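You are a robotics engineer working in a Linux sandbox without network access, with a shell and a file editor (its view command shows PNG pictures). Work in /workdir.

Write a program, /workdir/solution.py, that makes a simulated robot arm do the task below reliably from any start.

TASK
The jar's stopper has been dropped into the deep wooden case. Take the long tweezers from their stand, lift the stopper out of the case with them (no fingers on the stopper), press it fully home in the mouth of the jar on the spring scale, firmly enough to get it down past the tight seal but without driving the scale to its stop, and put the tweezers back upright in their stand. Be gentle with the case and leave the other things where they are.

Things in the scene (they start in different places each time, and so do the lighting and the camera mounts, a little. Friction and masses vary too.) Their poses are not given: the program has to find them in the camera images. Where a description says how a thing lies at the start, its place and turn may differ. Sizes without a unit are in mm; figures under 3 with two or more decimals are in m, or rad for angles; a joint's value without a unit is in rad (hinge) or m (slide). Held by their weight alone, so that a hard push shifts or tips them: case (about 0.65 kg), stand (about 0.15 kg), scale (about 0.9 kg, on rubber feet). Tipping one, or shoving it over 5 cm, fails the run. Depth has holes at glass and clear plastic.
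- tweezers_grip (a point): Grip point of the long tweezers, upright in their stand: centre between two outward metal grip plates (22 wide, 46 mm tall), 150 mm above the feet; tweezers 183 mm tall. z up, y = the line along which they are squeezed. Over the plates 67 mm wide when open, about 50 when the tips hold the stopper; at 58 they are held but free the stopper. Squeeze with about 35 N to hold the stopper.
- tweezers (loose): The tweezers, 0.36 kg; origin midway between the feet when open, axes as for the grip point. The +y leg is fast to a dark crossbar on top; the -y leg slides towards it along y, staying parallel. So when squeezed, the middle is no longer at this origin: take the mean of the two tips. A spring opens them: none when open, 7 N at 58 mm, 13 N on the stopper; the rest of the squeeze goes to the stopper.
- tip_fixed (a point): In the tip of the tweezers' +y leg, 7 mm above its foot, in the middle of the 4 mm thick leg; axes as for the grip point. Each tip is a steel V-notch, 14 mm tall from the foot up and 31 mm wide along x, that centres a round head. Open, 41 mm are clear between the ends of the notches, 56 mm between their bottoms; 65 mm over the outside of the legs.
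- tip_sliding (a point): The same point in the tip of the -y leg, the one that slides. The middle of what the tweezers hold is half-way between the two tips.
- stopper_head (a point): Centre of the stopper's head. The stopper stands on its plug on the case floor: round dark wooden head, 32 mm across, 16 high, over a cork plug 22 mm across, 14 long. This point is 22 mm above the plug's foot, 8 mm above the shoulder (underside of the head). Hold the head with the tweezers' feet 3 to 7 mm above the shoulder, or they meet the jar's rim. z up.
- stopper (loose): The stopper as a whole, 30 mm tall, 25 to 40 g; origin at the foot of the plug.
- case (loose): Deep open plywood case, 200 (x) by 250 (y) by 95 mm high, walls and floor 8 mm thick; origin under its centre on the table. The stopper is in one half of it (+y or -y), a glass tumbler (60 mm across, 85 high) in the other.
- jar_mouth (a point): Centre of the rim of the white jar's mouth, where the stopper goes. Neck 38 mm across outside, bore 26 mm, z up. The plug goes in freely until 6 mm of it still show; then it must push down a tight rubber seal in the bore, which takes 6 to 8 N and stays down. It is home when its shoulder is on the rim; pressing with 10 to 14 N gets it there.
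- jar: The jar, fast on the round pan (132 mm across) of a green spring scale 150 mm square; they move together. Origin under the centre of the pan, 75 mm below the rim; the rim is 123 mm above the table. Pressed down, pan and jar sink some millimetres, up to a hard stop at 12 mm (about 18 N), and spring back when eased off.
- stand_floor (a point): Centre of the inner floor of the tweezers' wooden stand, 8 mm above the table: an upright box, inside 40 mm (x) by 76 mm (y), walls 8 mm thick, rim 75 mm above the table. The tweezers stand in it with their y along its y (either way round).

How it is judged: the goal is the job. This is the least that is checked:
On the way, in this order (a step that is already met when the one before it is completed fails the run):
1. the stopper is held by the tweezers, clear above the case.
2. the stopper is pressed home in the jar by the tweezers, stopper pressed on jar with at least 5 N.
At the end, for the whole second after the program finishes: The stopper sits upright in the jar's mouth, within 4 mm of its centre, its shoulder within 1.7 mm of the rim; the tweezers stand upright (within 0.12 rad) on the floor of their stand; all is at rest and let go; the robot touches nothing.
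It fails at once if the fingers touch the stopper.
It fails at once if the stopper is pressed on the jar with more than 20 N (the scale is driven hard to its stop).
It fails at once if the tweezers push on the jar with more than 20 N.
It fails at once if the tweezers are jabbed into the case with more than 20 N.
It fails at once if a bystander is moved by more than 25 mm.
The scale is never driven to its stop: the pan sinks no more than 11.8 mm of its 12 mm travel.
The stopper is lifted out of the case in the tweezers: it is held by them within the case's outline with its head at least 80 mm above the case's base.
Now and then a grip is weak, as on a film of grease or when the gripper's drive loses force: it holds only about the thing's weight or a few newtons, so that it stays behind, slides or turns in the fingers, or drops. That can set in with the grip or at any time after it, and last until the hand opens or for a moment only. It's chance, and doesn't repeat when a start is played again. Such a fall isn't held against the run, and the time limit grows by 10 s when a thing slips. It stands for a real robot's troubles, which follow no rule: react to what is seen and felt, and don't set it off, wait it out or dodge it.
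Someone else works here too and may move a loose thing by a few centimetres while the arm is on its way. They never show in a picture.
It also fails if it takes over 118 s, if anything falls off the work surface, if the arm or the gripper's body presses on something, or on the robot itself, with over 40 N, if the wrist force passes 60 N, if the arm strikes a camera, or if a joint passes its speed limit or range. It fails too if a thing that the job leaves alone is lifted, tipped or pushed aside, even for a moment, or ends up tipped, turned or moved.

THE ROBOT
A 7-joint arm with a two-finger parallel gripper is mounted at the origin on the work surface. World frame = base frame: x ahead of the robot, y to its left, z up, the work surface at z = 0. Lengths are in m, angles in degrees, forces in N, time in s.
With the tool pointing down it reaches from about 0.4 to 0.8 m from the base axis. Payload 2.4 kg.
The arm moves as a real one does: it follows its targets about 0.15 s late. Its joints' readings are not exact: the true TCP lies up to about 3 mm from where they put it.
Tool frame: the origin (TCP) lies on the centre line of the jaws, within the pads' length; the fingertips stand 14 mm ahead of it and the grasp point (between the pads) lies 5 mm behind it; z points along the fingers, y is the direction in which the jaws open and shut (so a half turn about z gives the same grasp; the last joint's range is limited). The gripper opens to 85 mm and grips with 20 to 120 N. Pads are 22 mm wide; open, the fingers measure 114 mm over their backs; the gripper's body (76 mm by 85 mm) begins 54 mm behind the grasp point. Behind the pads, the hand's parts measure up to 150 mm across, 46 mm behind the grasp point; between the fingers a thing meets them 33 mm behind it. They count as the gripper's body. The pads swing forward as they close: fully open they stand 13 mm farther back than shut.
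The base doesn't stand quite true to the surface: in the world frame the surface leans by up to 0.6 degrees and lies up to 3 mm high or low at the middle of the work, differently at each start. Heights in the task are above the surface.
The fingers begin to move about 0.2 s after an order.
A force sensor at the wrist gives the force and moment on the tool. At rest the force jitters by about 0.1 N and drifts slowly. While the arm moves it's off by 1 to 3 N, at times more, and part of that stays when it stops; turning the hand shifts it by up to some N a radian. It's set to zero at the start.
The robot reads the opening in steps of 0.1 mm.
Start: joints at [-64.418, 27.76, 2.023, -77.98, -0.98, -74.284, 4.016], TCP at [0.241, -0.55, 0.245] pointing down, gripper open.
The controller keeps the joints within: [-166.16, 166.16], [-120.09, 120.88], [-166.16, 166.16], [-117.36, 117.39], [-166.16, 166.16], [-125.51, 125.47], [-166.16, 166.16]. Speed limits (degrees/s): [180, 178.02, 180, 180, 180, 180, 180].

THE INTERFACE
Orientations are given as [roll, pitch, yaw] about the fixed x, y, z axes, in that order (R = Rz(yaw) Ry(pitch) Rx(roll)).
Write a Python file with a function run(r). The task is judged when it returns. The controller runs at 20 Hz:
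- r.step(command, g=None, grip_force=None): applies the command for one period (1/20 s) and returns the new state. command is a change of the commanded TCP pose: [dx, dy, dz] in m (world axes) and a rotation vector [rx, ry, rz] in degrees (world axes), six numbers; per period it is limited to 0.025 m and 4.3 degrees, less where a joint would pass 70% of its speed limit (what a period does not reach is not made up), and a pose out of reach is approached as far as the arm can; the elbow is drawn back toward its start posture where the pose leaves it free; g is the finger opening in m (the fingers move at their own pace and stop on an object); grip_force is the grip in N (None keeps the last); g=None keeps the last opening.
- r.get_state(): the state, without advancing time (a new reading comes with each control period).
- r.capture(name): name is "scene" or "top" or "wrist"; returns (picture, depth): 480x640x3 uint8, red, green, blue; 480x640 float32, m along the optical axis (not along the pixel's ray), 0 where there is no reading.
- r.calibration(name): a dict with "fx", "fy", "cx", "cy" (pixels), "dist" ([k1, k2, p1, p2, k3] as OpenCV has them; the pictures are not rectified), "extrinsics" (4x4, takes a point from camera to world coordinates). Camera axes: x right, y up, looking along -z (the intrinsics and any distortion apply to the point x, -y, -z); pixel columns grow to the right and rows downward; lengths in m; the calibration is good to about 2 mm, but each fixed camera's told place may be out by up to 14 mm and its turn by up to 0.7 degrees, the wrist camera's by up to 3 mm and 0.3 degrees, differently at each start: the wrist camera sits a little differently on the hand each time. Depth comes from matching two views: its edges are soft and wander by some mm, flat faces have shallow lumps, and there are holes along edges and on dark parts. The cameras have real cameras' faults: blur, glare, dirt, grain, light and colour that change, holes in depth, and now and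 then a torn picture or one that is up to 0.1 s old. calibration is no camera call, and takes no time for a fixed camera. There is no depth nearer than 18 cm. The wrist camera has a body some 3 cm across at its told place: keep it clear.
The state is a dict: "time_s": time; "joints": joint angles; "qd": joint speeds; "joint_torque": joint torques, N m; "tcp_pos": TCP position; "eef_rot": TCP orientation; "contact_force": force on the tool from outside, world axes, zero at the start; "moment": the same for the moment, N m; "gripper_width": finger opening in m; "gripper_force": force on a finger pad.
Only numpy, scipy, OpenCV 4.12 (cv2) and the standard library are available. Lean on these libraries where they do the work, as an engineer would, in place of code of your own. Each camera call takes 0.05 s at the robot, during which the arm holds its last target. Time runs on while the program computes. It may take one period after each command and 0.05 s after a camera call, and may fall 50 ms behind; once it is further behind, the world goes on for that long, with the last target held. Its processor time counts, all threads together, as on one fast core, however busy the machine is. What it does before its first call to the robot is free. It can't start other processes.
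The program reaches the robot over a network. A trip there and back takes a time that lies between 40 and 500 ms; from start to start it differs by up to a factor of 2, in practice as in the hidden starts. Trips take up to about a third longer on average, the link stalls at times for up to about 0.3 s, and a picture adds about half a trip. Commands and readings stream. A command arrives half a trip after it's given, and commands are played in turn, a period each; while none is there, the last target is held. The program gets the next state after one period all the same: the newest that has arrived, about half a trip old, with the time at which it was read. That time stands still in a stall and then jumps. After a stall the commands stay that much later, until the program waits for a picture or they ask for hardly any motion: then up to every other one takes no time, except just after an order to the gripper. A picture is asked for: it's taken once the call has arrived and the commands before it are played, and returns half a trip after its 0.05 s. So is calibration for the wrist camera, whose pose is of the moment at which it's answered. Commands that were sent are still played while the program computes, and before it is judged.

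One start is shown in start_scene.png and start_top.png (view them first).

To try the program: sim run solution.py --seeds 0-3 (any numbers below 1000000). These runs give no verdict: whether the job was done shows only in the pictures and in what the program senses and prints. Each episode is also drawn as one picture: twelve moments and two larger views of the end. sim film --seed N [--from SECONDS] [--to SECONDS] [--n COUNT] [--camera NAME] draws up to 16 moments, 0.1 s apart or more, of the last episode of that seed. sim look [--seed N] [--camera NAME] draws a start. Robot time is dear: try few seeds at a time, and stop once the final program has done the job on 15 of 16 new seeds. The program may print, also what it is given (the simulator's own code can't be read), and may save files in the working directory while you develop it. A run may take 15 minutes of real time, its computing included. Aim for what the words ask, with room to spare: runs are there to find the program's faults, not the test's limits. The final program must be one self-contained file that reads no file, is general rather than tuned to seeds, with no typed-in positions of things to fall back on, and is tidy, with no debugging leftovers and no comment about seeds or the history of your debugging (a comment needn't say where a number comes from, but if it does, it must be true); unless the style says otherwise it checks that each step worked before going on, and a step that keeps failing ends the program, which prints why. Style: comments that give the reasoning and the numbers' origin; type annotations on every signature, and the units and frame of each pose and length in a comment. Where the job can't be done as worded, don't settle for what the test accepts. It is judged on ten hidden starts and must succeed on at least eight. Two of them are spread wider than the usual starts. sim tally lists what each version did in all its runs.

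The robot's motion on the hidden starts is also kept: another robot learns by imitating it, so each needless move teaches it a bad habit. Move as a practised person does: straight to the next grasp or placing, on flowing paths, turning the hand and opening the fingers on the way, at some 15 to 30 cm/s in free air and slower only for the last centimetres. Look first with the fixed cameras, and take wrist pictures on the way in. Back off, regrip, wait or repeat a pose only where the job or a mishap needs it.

```bash
cd /workdir; ls -la; sim --help; nproc; python3 -V
```

View /workdir/start_scene.png

View /workdir/start_top.png

```text
total 800
drwxr-xr-x  3 agent agent   4096 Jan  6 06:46 .
drwxr-xr-x 23 root  root    4096 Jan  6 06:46 ..
drwxr-xr-x  2 agent agent   4096 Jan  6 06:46 pics
-rw-r--r--  1 agent agent 445775 Jan  1  1970 start_scene.png
-rw-r--r--  1 agent agent 358405 Jan  1  1970 start_top.png
usage: sim [-h] {run,look,film,tally} ...

positional arguments:
  {run,look,film,tally}

options:
  -h, --help            show this help message and exit
4
Python 3.13.15
```

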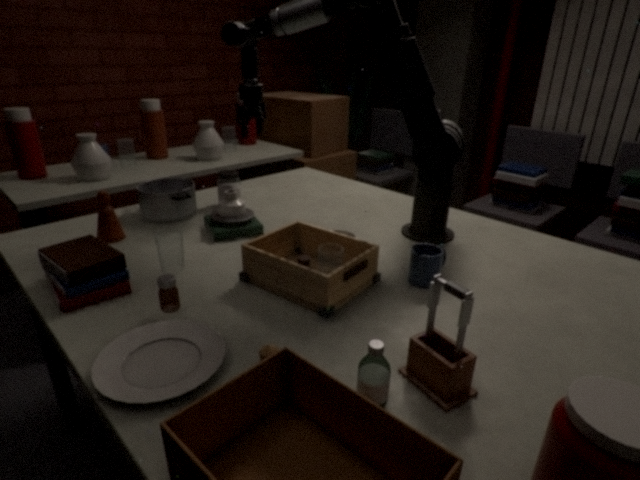

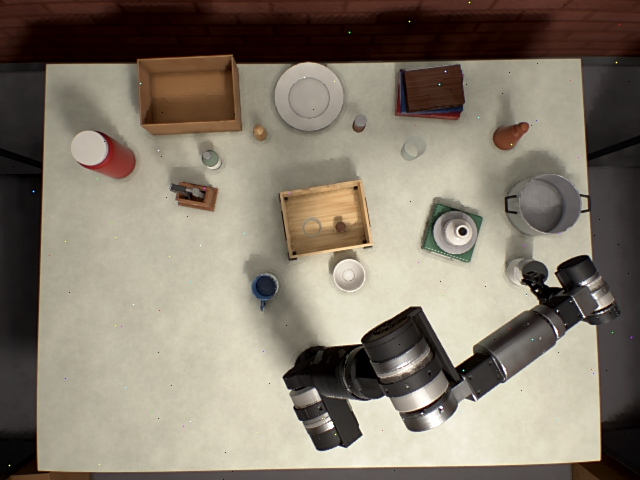

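```bash
cd /workdir; for c in run look film tally; do sim $c --help; done; ls pics; sim tally
```

```text
usage: sim run [-h] [--seeds SEEDS] [--film] program

positional arguments:
  program

options:
  -h, --help     show this help message and exit
  --seeds SEEDS
  --film
usage: sim look [-h] [--seed SEED] [--camera CAMERA]

options:
  -h, --help       show this help message and exit
  --seed SEED
  --camera CAMERA
usage: sim film [-h] [--seed SEED] [--from START] [--to STOP] [--n N]
                [--camera CAMERA]

options:
  -h, --help       show this help message and exit
  --seed SEED
  --from START
  --to STOP
  --n N
  --camera CAMERA
usage: sim tally [-h] [program]

positional arguments:
  program

options:
  -h, --help  show this help message and exit
no runs yet
```

```bash
cd /workdir; mkdir -p d; cat > grab.py <<'E'
import numpy as np, pickle, time, os
def run(r):
    out={}
    s=r.get_state(); print(s)
    for n in ("top","scene","wrist"):
        out[n]=(r.capture(n), r.calibration(n))
        print(n,r.get_state()["time_s"])
    out['top2']=(r.capture('top'),r.calibration('top'))
    out['s']=s
    print({k:out[k][1] for k in ("top","scene","wrist")})
    pickle.dump(out,open("/workdir/d/g_%d.pkl"%(time.time()*1000%1e9),"wb"))
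E
time sim run grab.py --seeds 0-7 > g.log; head -80 g.log; ls d pics
```

```text
seed 0: ran (3.92 s)
  peaks (forces smoothed over 0.04 s; joint_speed as a share of its limit): {'wrist_N': 0.01, 'joint_speed': 0.0}
  printed:
    {'time_s': 0.0, 'joints': array([-64.41733455,  27.76084781,   2.0266836 , -78.02917855,
            -0.97461006, -74.28451663,   4.01663377]), 'qd': array([-0.16101735, -0.0670553 , -0.1289165 , -0.03671303,  0.08468854,
            0.31683154,  0.02455851]), 'joint_torque': array([-1.43053132e-01, -3.90295506e+01, -1.53748593e+00,  1.42793774e+01,
           -6.24166191e-01,  1.49976528e-02,  3.46432442e-02]), 'tcp_pos': array([ 0.24060918, -0.54922843,  0.24490399]), 'eef_rot': array([-1.79998082e+02,  5.78453712e-02, -6.63405285e+01]), 'contact_force': array([0., 0., 0.]), 'moment': array([-0.0042465 , -0.00274679, -0.00638741]), 'gripper_force': 0.0, 'gripper_width': 0.085396}
    top 0.3833
    scene 1.0
    wrist 1.8583
    {'top': {'fx': 473.9, 'fy': 473.9, 'cx': 315.3, 'cy': 216.3, 'dist': array([ 0.16, -0.22,  0.  ,  0.  ,  0.  ]), 'extrinsics': array([[ 0.00541827,  0.99773186, -0.06709524,  0.37454284],
           [-0.99996262,  0.00495379, -0.0070871 ,  0.00519438],
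           [-0.00673865,  0.06713113,  0.99772141,  1.5091821 ],
           [ 0.        ,  0.        ,  0.        ,  1.        ]])}, 'scene': {'fx': 429.8, 'fy': 429.6, 'cx': 320.5, 'cy': 239.9, 'dist': array([-0.028 ,  0.0185,  0.    ,  0.    ,  0.    ]), 'extrinsics': array([[-0.70207777, -0.30268103,  0.6445704 ,  1.07952255],
           [ 0.71187086, -0.32129988,  0.62450482,  0.61602074],
           [ 0.01807463,  0.89730183,  0.44104731,  0.54088425],
           [ 0.        ,  0.        ,  0.        ,  1.        ]])}, 'wrist': {'fx': 432.06, 'fy': 431.51, 'cx': 321.39, 'cy': 242.67, 'dist': array([-0.05527,  0.06271, -0.00089,  0.00088, -0.02046]), 'extrinsics': array([[-9.15413858e-01,  3.86037970e-01,  1.13983130e-01,
             2.70871185e-01],
           [-4.02513716e-01, -8.78239053e-01, -2.58222531e-01,
            -6.14241099e-01],
           [ 4.20734502e-04, -2.82260256e-01,  9.59337777e-01,
             3.75055025e-01],
           [ 0.00000000e+00,  0.00000000e+00,  0.00000000e+00,
             1.00000000e+00]])}}
seed 1: ran (2.88 s)
  peaks (forces smoothed over 0.04 s; joint_speed as a share of its limit): {'wrist_N': 0.02, 'joint_speed': 0.0}
  printed:
    {'time_s': 0.0, 'joints': array([-64.41861993,  27.81827033,   2.02613597, -78.02905509,
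            -0.97474143, -74.28398994,   4.01638796]), 'qd': array([-0.13816604, -0.00670404,  0.19427143,  0.09309202,  0.08464548,
            0.17355046,  0.08988096]), 'joint_torque': array([ 2.24103759e-01, -3.49442706e+01, -1.37182886e+00,  1.42996321e+01,
           -5.69353035e-01,  2.42806323e-02,  3.40189780e-02]), 'tcp_pos': array([ 0.240583  , -0.54921813,  0.24430476]), 'eef_rot': array([ 1.79999655e+02,  1.14569580e-01, -6.63420222e+01]), 'contact_force': array([0., 0., 0.]), 'moment': array([ 0.00630316, -0.01442133,  0.0042667 ]), 'gripper_force': 0.0, 'gripper_width': 0.085396}
    top 0.25
    scene 0.575
    wrist 1.1417
    {'top': {'fx': 473.9, 'fy': 473.9, 'cx': 315.3, 'cy': 216.3, 'dist': array([ 0.16, -0.22,  0.  ,  0.  ,  0.  ]), 'extrinsics': array([[ 0.0147557 ,  0.99794339, -0.06237992,  0.37601741],
           [-0.99977458,  0.01567775,  0.0143176 ,  0.03810172],
           [ 0.01526613,  0.06215459,  0.99794977,  1.48273809],
           [ 0.        ,  0.        ,  0.        ,  1.        ]])}, 'scene': {'fx': 429.8, 'fy': 429.6, 'cx': 320.5, 'cy': 239.9, 'dist': array([-0.028 ,  0.0185,  0.    ,  0.    ,  0.    ]), 'extrinsics': array([[-0.73107445, -0.3136981 ,  0.60590729,  1.07138612],
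           [ 0.68218396, -0.31985442,  0.65750908,  0.64239481],
           [-0.01245722,  0.89402833,  0.44783721,  0.52229569],
           [ 0.        ,  0.        ,  0.        ,  1.        ]])}, 'wrist': {'fx': 432.06, 'fy': 431.51, 'cx': 321.39, 'cy': 242.67, 'dist': array([-0.05527,  0.06271, -0.00089,  0.00088, -0.02046]), 'extrinsics': array([[-9.15425599e-01,  3.85886962e-01,  1.14399415e-01,
             2.70895602e-01],
           [-4.02486972e-01, -8.77993335e-01, -2.59098323e-01,
            -6.14350632e-01],
           [ 4.59259051e-04, -2.83229511e-01,  9.59052049e-01,
             3.74374368e-01],
           [ 0.00000000e+00,  0.00000000e+00,  0.00000000e+00,
             1.00000000e+00]])}}
seed 2: ran (3.21 s)
  peaks (forces smoothed over 0.04 s; joint_speed as a share of its limit): {'wrist_N': 0.02, 'joint_speed': 0.0}
  printed:
    {'time_s': 0.0, 'joints': array([-64.41670148,  27.76104844,   2.02668201, -77.98273212,
            -0.97466482, -74.28409093,   4.0164515 ]), 'qd': array([ 0.09619832,  0.05408232,  0.09877963, -0.11216306,  0.07653818,
            0.0433881 ,  0.02989592]), 'joint_torque': array([-2.30359282e-01, -3.90201440e+01, -1.61077380e+00,  1.66711692e+01,
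           -6.18917566e-01,  1.98455691e-02, -5.94233122e-03]), 'tcp_pos': array([ 0.24076416, -0.5495253 ,  0.24521914]), 'eef_rot': array([-1.79995102e+02,  1.12750829e-02, -6.63404630e+01]), 'contact_force': array([0., 0., 0.]), 'moment': array([ 0.00158743,  0.00828172, -0.00451053]), 'gripper_force': 0.0, 'gripper_width': 0.085396}
    top 0.275
    scene 0.6917
    wrist 1.35
    {'top': {'fx': 473.9, 'fy': 473.9, 'cx': 315.3, 'cy': 216.3, 'dist': array([ 0.16, -0.22,  0.  ,  0.  ,  0.  ]), 'extrinsics': array([[ 1.19817038e-03,  9.97558930e-01, -6.98193752e-02,
             3.65945787e-01],
           [-9.99400808e-01, -1.22064729e-03, -3.45909720e-02,
            -5.54602260e-03],
           [-3.45917578e-02,  6.98189858e-02,  9.96959738e-01,
             1.49135913e+00],
           [ 0.00000000e+00,  0.00000000e+00,  0.00000000e+00,
             1.00000000e+00]])}, 'scene': {'fx': 429.8, 'fy': 429.6, 'cx': 320.5, 'cy': 239.9, 'dist': array([-0.028 ,  0.0185,  0.    ,  0.    ,  0.    ]), 'extrinsics': array([[-0.73477667, -0.27759799,  0.61890435,  1.04846008],
           [ 0.6778382 , -0.3344914 ,  0.65471434,  0.64807112],
           [ 0.0252708 ,  0.90058584,  0.433943  ,  0.52639137],
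           [ 0.        ,  0.        ,  0.        ,  1.        ]])}, 'wrist': {'fx': 432.06, 'fy': 431.51, 'cx': 321.39, 'cy': 242.67, 'dist': array([-0.05527,  0.06271, -0.00089,  0.00088, -0.02046]), 'extrinsics': array([[-9.15416754e-01,  3.86144257e-01,  1.13599202e-01,
             2.70970542e-01],
           [-4.02507184e-01, -8.78457561e-01, -2.57488408e-01,
            -6.14462471e-01],
           [ 3.64408423e-04, -2.81433697e-01,  9.59580607e-01,
             3.75456499e-01],
           [ 0.00000000e+00,  0.00000000e+00,  0.00000000e+00,
             1.00000000e+00]])}}
seed 3: ran (3.9 s)
  peaks (forces smoothed over 0.04 s; joint_speed as a share of its limit): {'wrist_N': 0.02, 'joint_speed': 0.0}
  printed:
    {'time_s': 0.0, 'joints': array([-64.41623442,  27.7609453 ,   2.02683536, -78.02903634,
d:
g_218020667.pkl
g_218021716.pkl
g_218022099.pkl
g_218022384.pkl
g_218030924.pkl
g_218032253.pkl
g_218032469.pkl
g_218032971.pkl

pics:

real	0m22.776s
user	0m0.029s
sys	0m0.008s
```

```bash
cd /workdir; grep -E "^seed|picture|png" g.log; tail -5 g.log|cut -c1-300; cat > v.py <<'E'
import pickle,glob,numpy as np,cv2
fs=sorted(glob.glob('d/g_*.pkl'))
T=[];S=[];D=[]
for f in fs:
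    o=pickle.load(open(f,'rb'))
    print(f,o['top'][1]['extrinsics'][:3,3])
    T.append(o['top'][0][0][:,:,::-1]);S.append(o['scene'][0][0][:,:,::-1])
    d=o['top'][0][1]; v=cv2.applyColorMap(np.clip((1.56-d)/0.3*255,0,255).astype('u1'),cv2.COLORMAP_TURBO); v[d==0]=0; D.append(v)
def g(L): return np.vstack([np.hstack(L[i:i+3]) for i in (0,3,6)])
z=[np.zeros_like(T[0])]
cv2.imwrite('T.png',g(T+z));cv2.imwrite('S.png',g(S+[o['wrist'][0][0][:,:,::-1]]));cv2.imwrite('D.png',g(D+z))
E
python3 v.py
```

View /workdir/T.png

View /workdir/S.png

View /workdir/D.png

```text
seed 0: ran (3.92 s)
seed 1: ran (2.88 s)
seed 2: ran (3.21 s)
seed 3: ran (3.9 s)
seed 4: ran (3.14 s)
seed 5: ran (3.08 s)
seed 6: ran (3.01 s)
seed 7: ran (3.23 s)
           [ 4.49885919e-04, -2.83232332e-01,  9.59051221e-01,
             3.74374196e-01],
           [ 0.00000000e+00,  0.00000000e+00,  0.00000000e+00,
             1.00000000e+00]])}}
8 run
d/g_218020667.pkl [0.37601741 0.03810172 1.48273809]
d/g_218021716.pkl [ 0.36594579 -0.00554602  1.49135913]
d/g_218022099.pkl [ 0.38195088 -0.00388704  1.51935187]
d/g_218022384.pkl [0.37454284 0.00519438 1.5091821 ]
d/g_218030924.pkl [0.389661   0.01086113 1.50515466]
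d/g_218032253.pkl [3.72059185e-01 1.45500879e-03 1.51112644e+00]
d/g_218032469.pkl [0.37059906 0.01804198 1.48797244]
d/g_218032971.pkl [3.41013538e-01 4.00773790e-04 1.49275981e+00]
```

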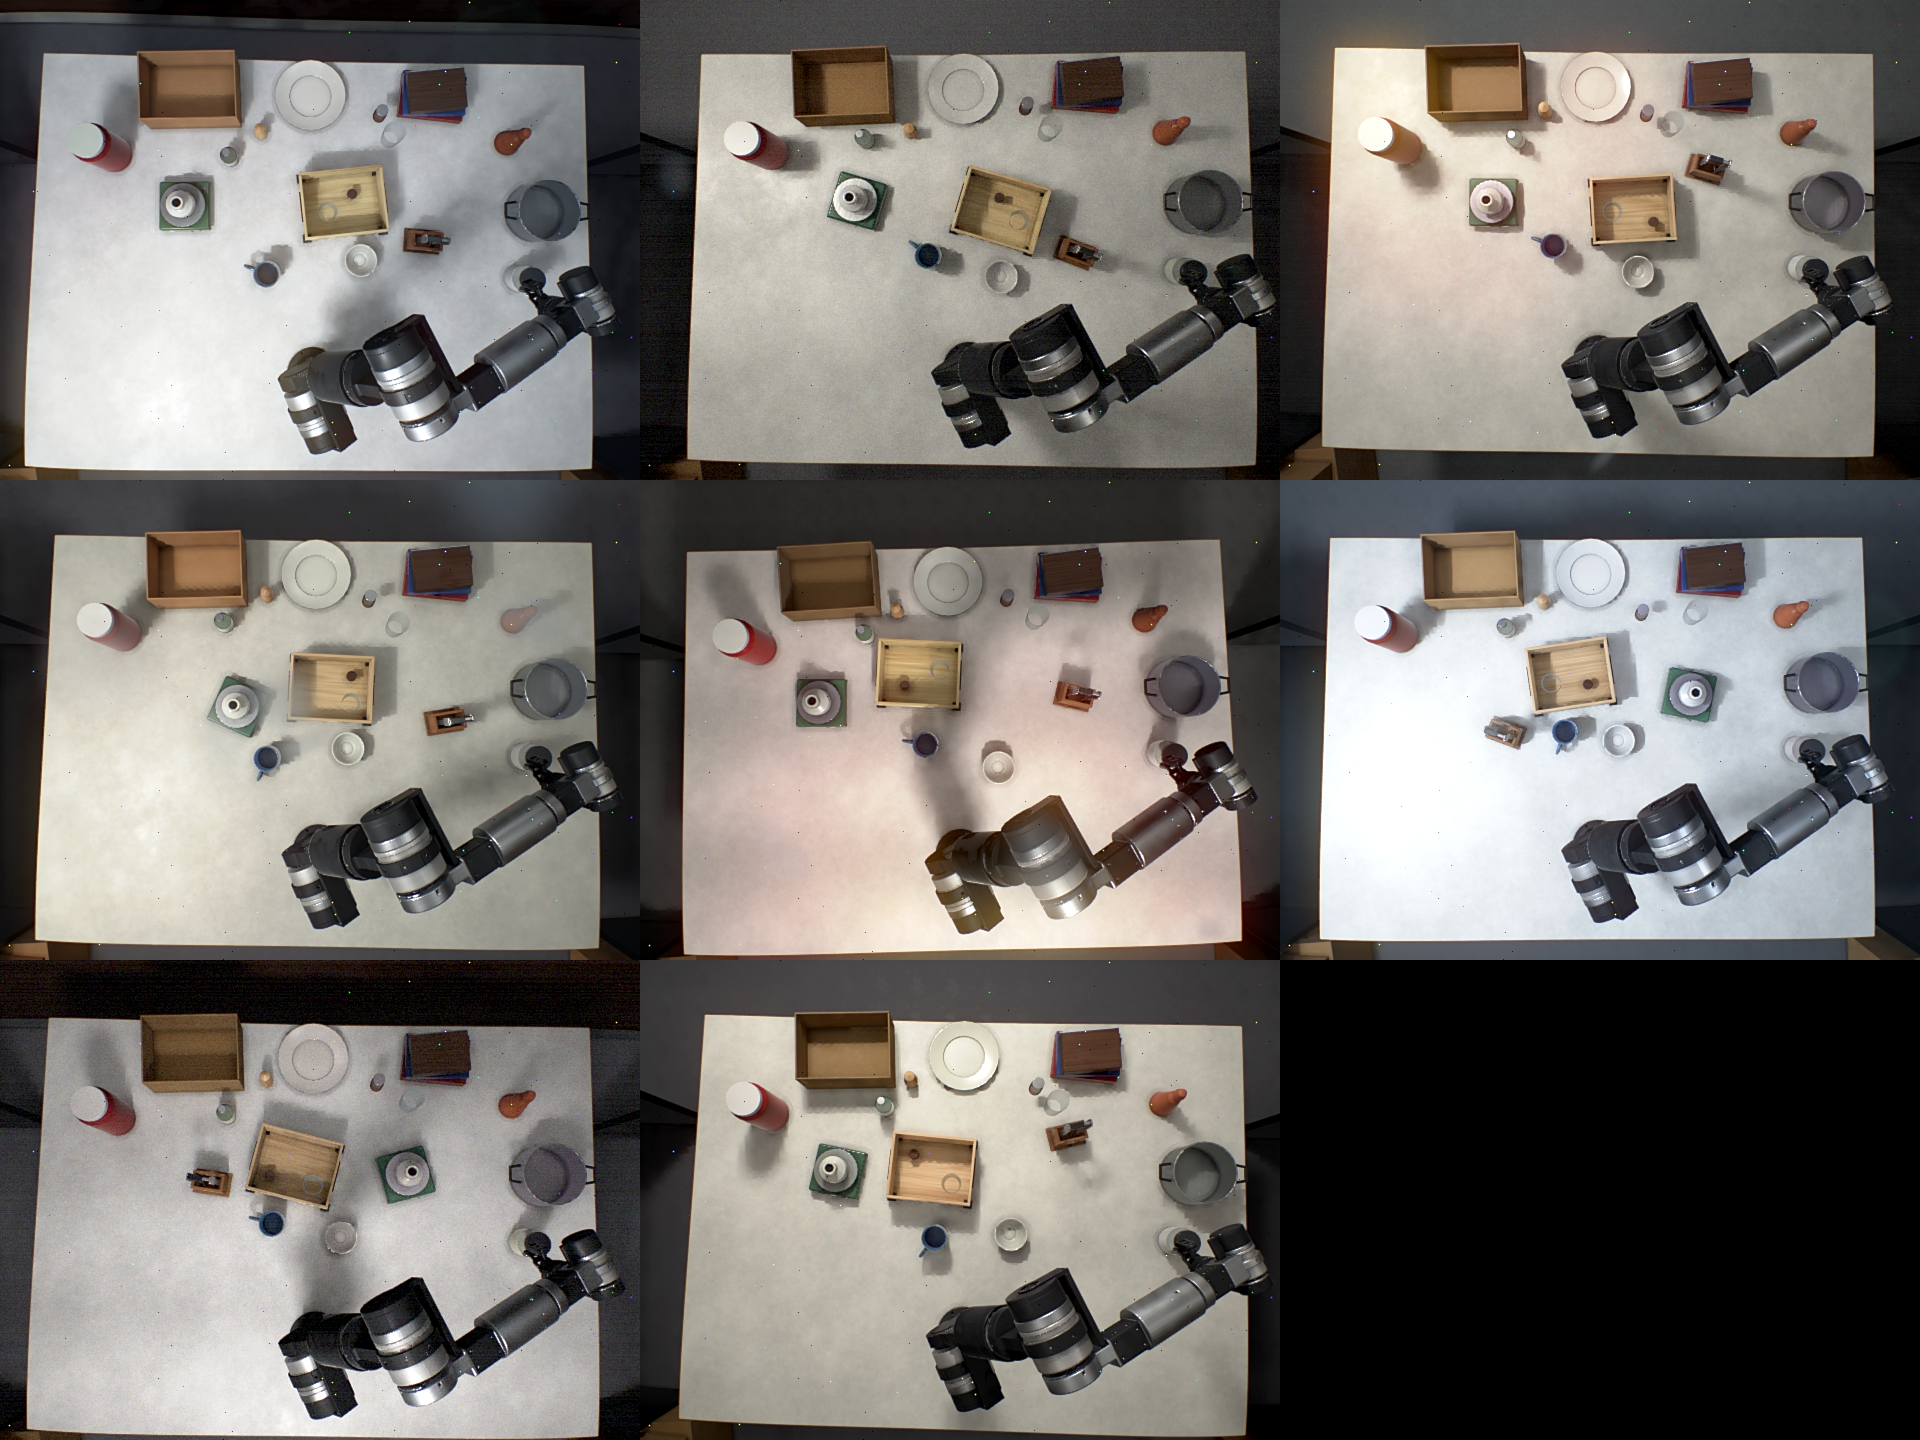

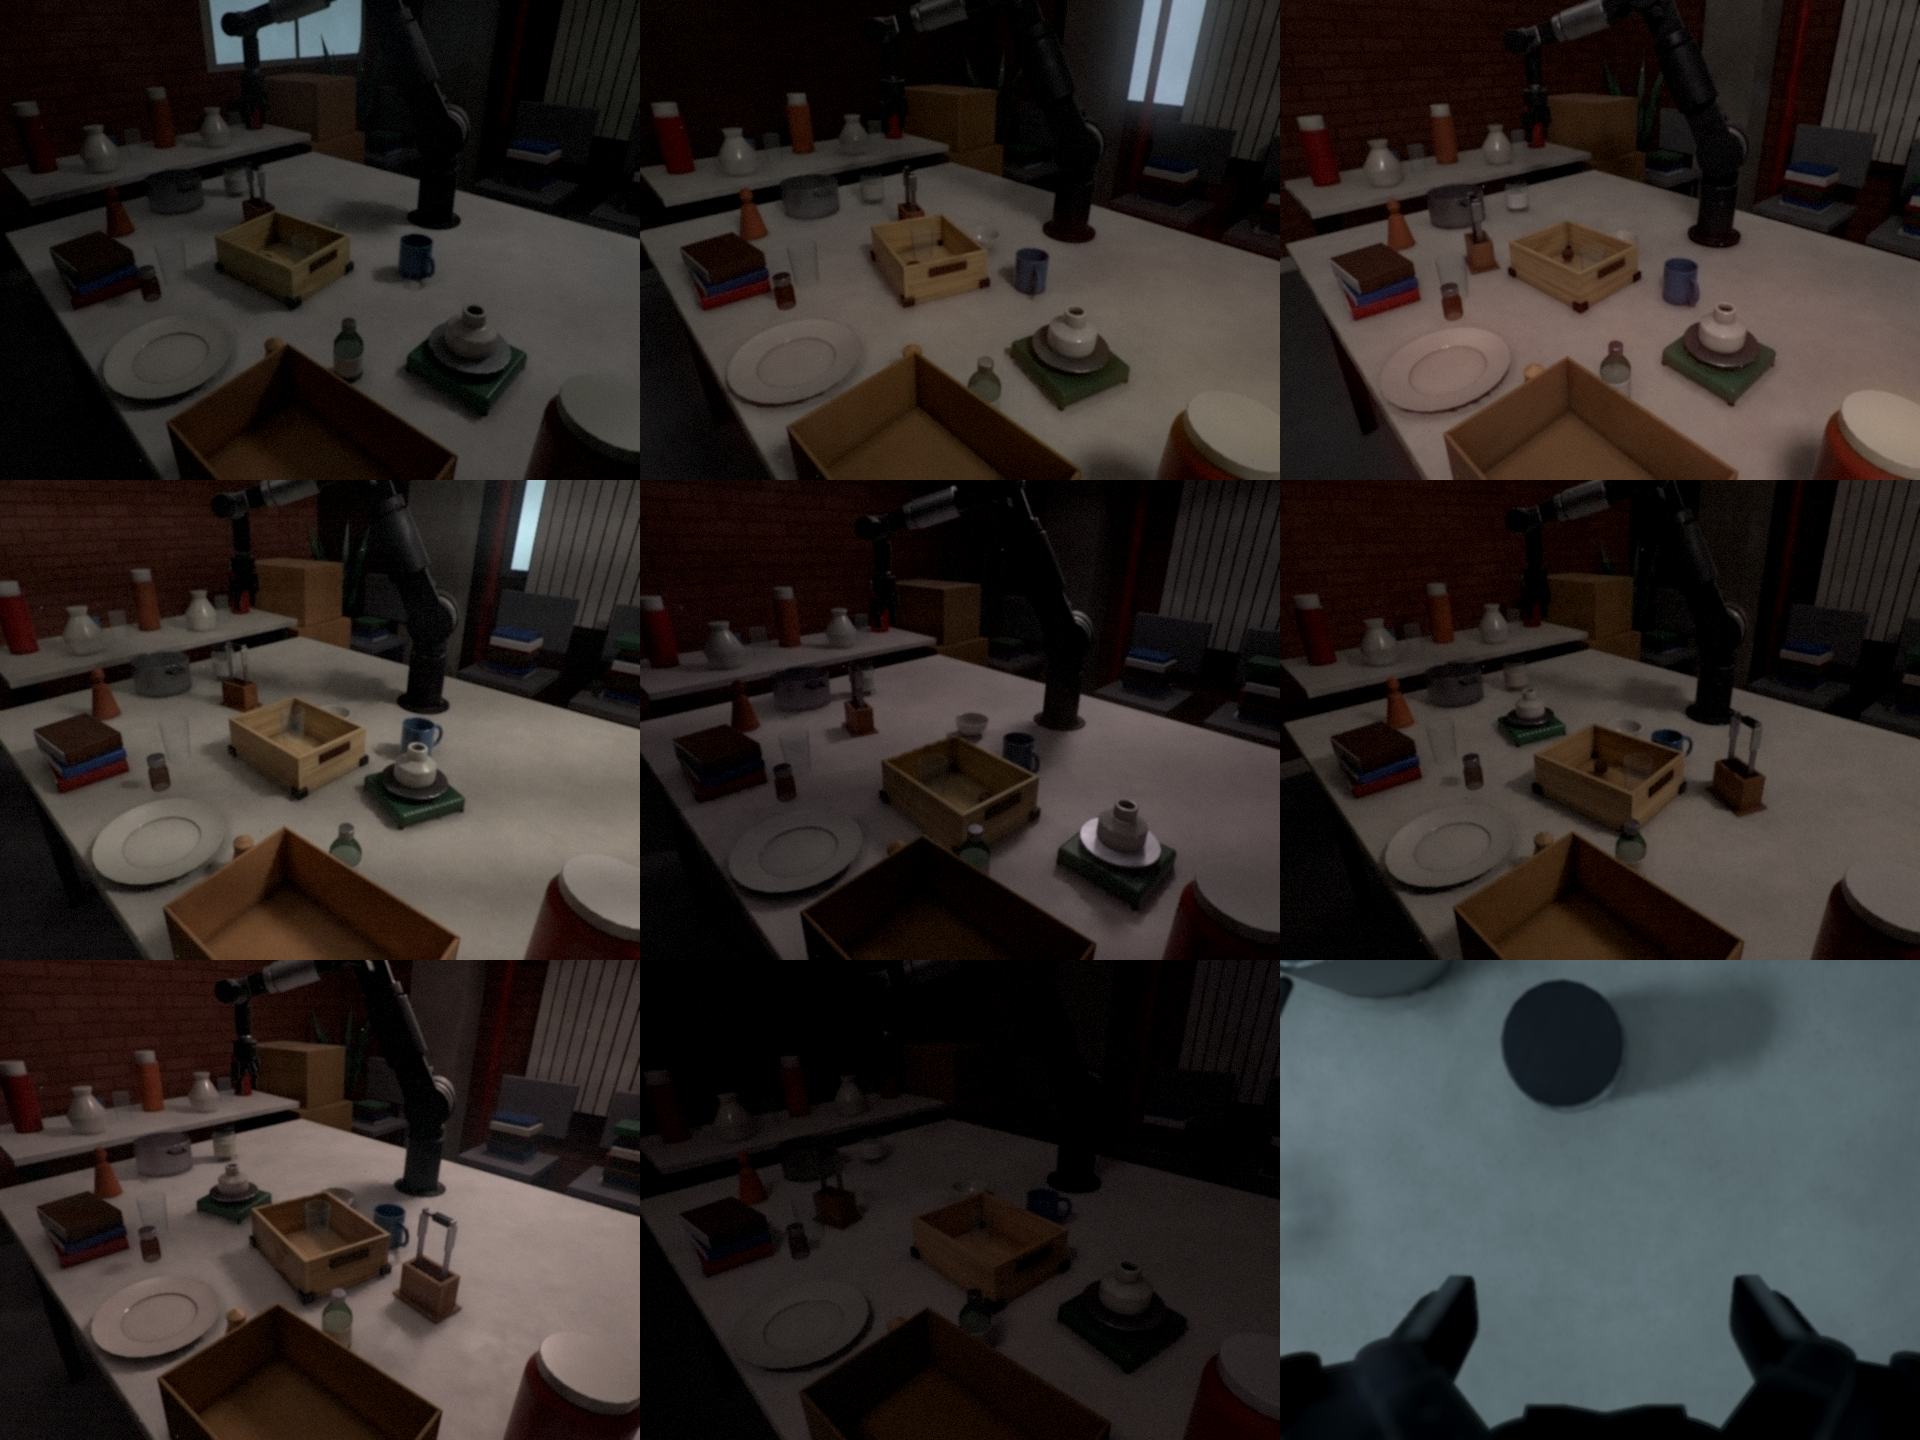

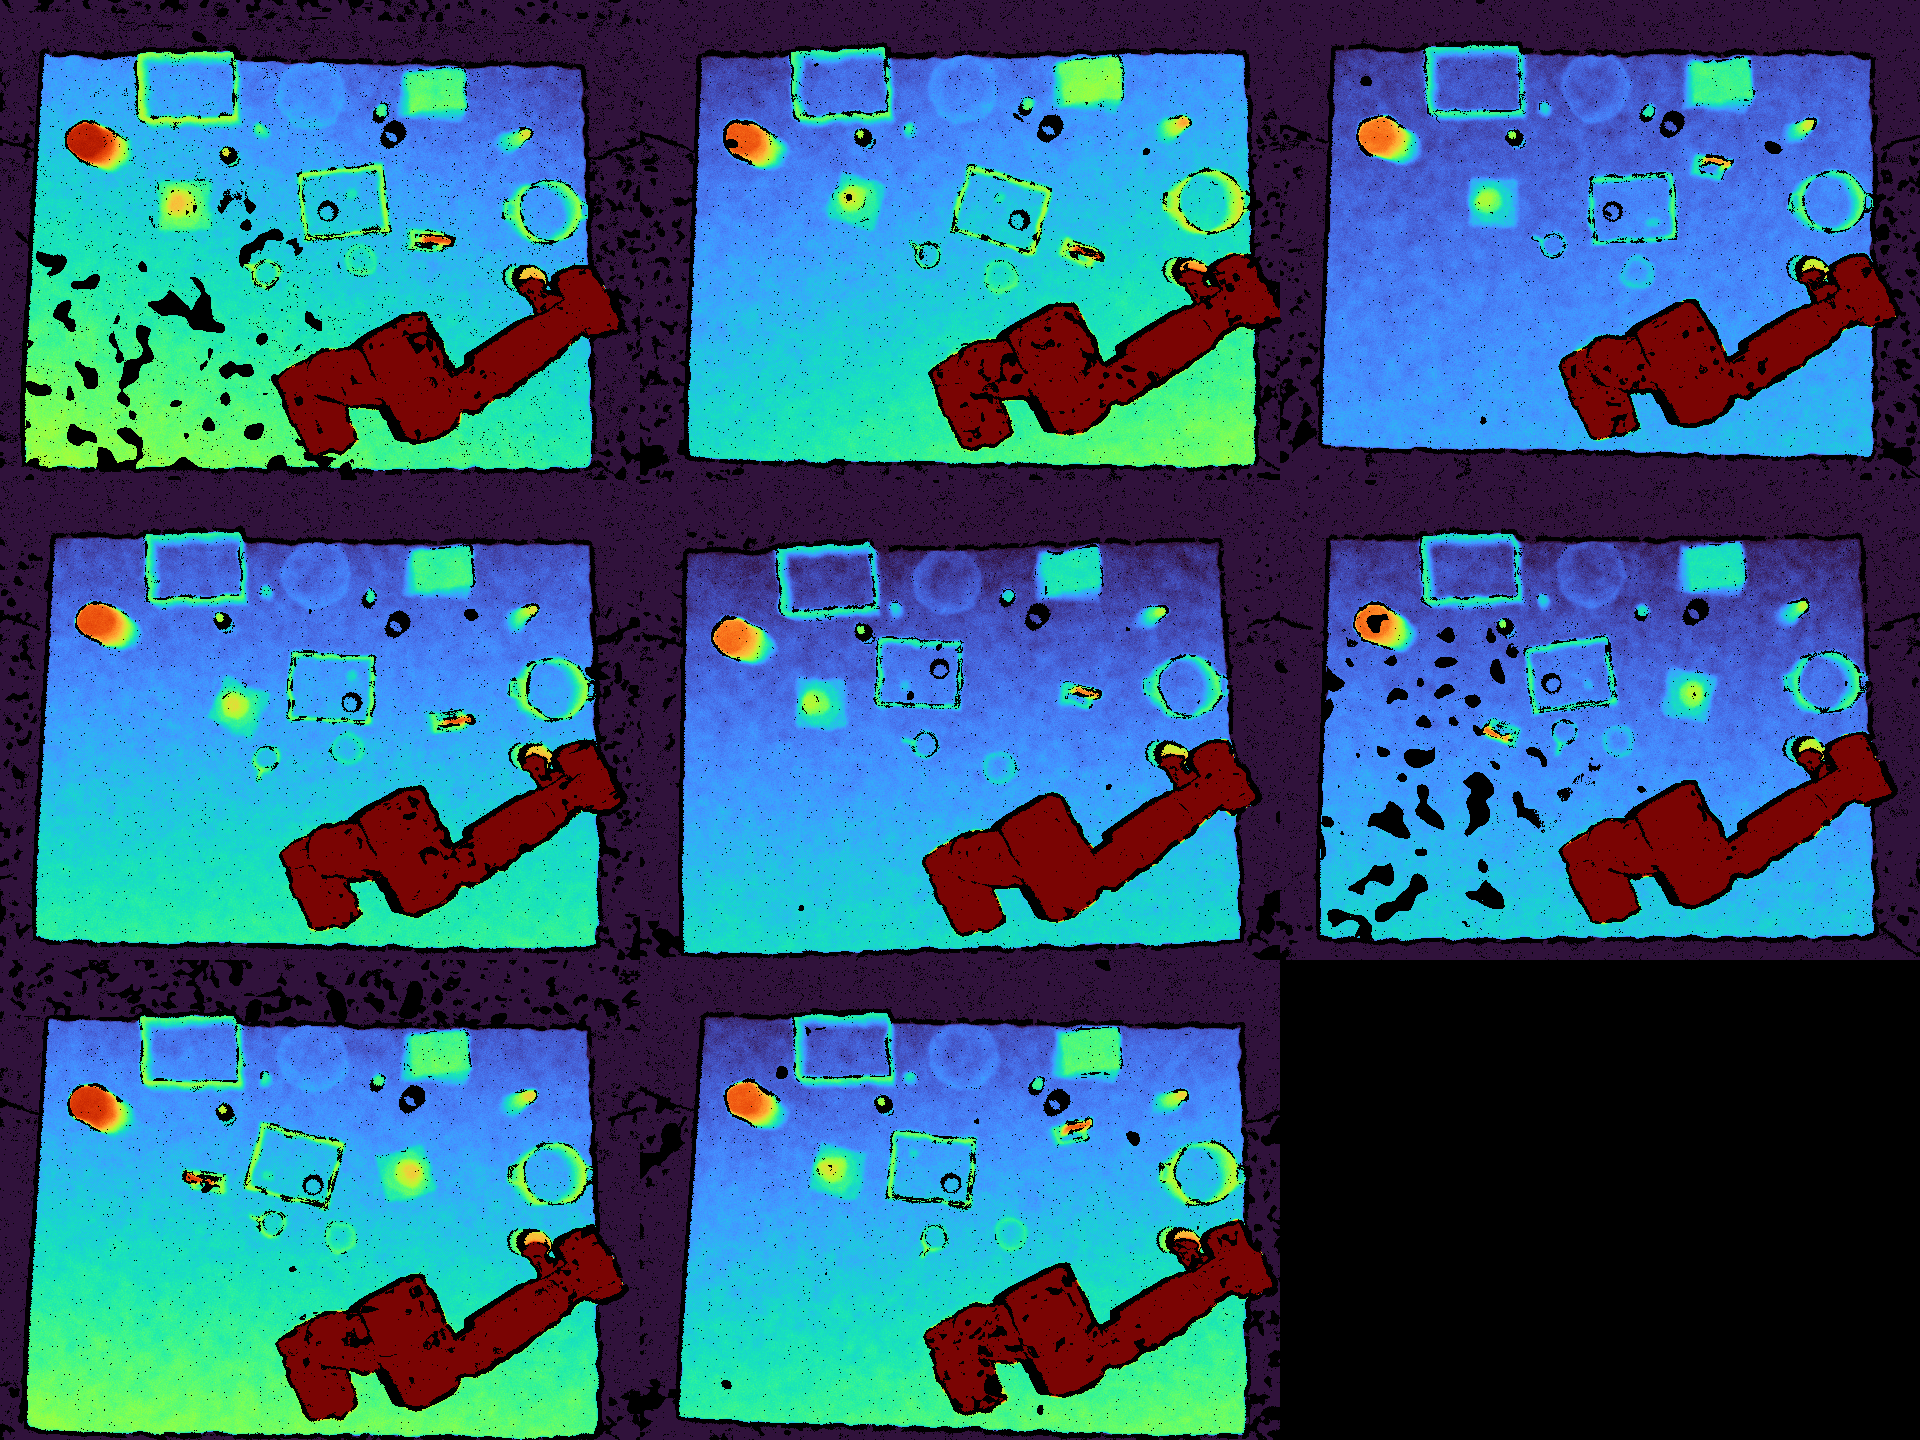

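```bash
cd /workdir; cat > v2.py <<'E'
import pickle,glob,numpy as np,cv2
fs=sorted(glob.glob('d/g_*.pkl'))
def cloud(d,c):
    K=np.array([[c['fx'],0,c['cx']],[0,c['fy'],c['cy']],[0,0,1]])
    u,v=np.meshgrid(np.arange(640.),np.arange(480.))
    n=cv2.undistortPoints(np.stack([u,v],-1).reshape(-1,1,2),K,c['dist']).reshape(480,640,2)
    p=np.stack([n[...,0]*d,-n[...,1]*d,-d],-1);E=c['extrinsics']
    return p@E[:3,:3].T+E[:3,3]
R=[]
for f in fs:
    o=pickle.load(open(f,'rb'));(im,d),c=o['top']
    P=cloud(d,c);m=(d>0)&(abs(P[...,2])<.04)&(P[...,0]>.1)&(P[...,0]<.85)&(abs(P[...,1])<.6)
    Q=P[m]
    for t in (.02,.01,.006):
        w=np.linalg.lstsq(np.c_[Q[:,:2],np.ones(len(Q))],Q[:,2],rcond=None)[0];res=Q[:,2]-Q[:,:2]@w[:2]-w[2];Q=Q[abs(res)<t]
    print(w,res.std())
    h=P[...,2]-P[...,:2]@w[:2]-w[2]
    v=cv2.applyColorMap(np.clip(h/0.22*255,0,255).astype('u1'),cv2.COLORMAP_TURBO); v[d==0]=0
    R.append(cv2.resize(np.hstack([im[110:290,130:500,::-1],v[110:290,130:500]]),None,fx=2.6,fy=2.6,interpolation=cv2.INTER_NEAREST))
cv2.imwrite('T.png',np.vstack(R[:4]))
E
python3 v2.py; sim look --seed 5 --camera scene
```

View /workdir/T.png

```text
[-0.00771136  0.00998621  0.00513888] 0.004364914619365072
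[0.00593918 0.00933544 0.00189838] 0.004352056500250144
[ 0.00768151 -0.00357223  0.00018563] 0.004393505613133593
[-0.00350392  0.00620488  0.01324986] 0.004341100402858974
[-0.0057364   0.00064372 -0.00677195] 0.004387421538668918
[ 0.00169348  0.00908134 -0.00489568] 0.004368961410438372
[-0.00032589 -0.00417775  0.00541286] 0.004304874047814992
[ 0.01623696  0.00826424 -0.00488786] 0.004279982114028218
picture: /workdir/pics/look_1.png
```

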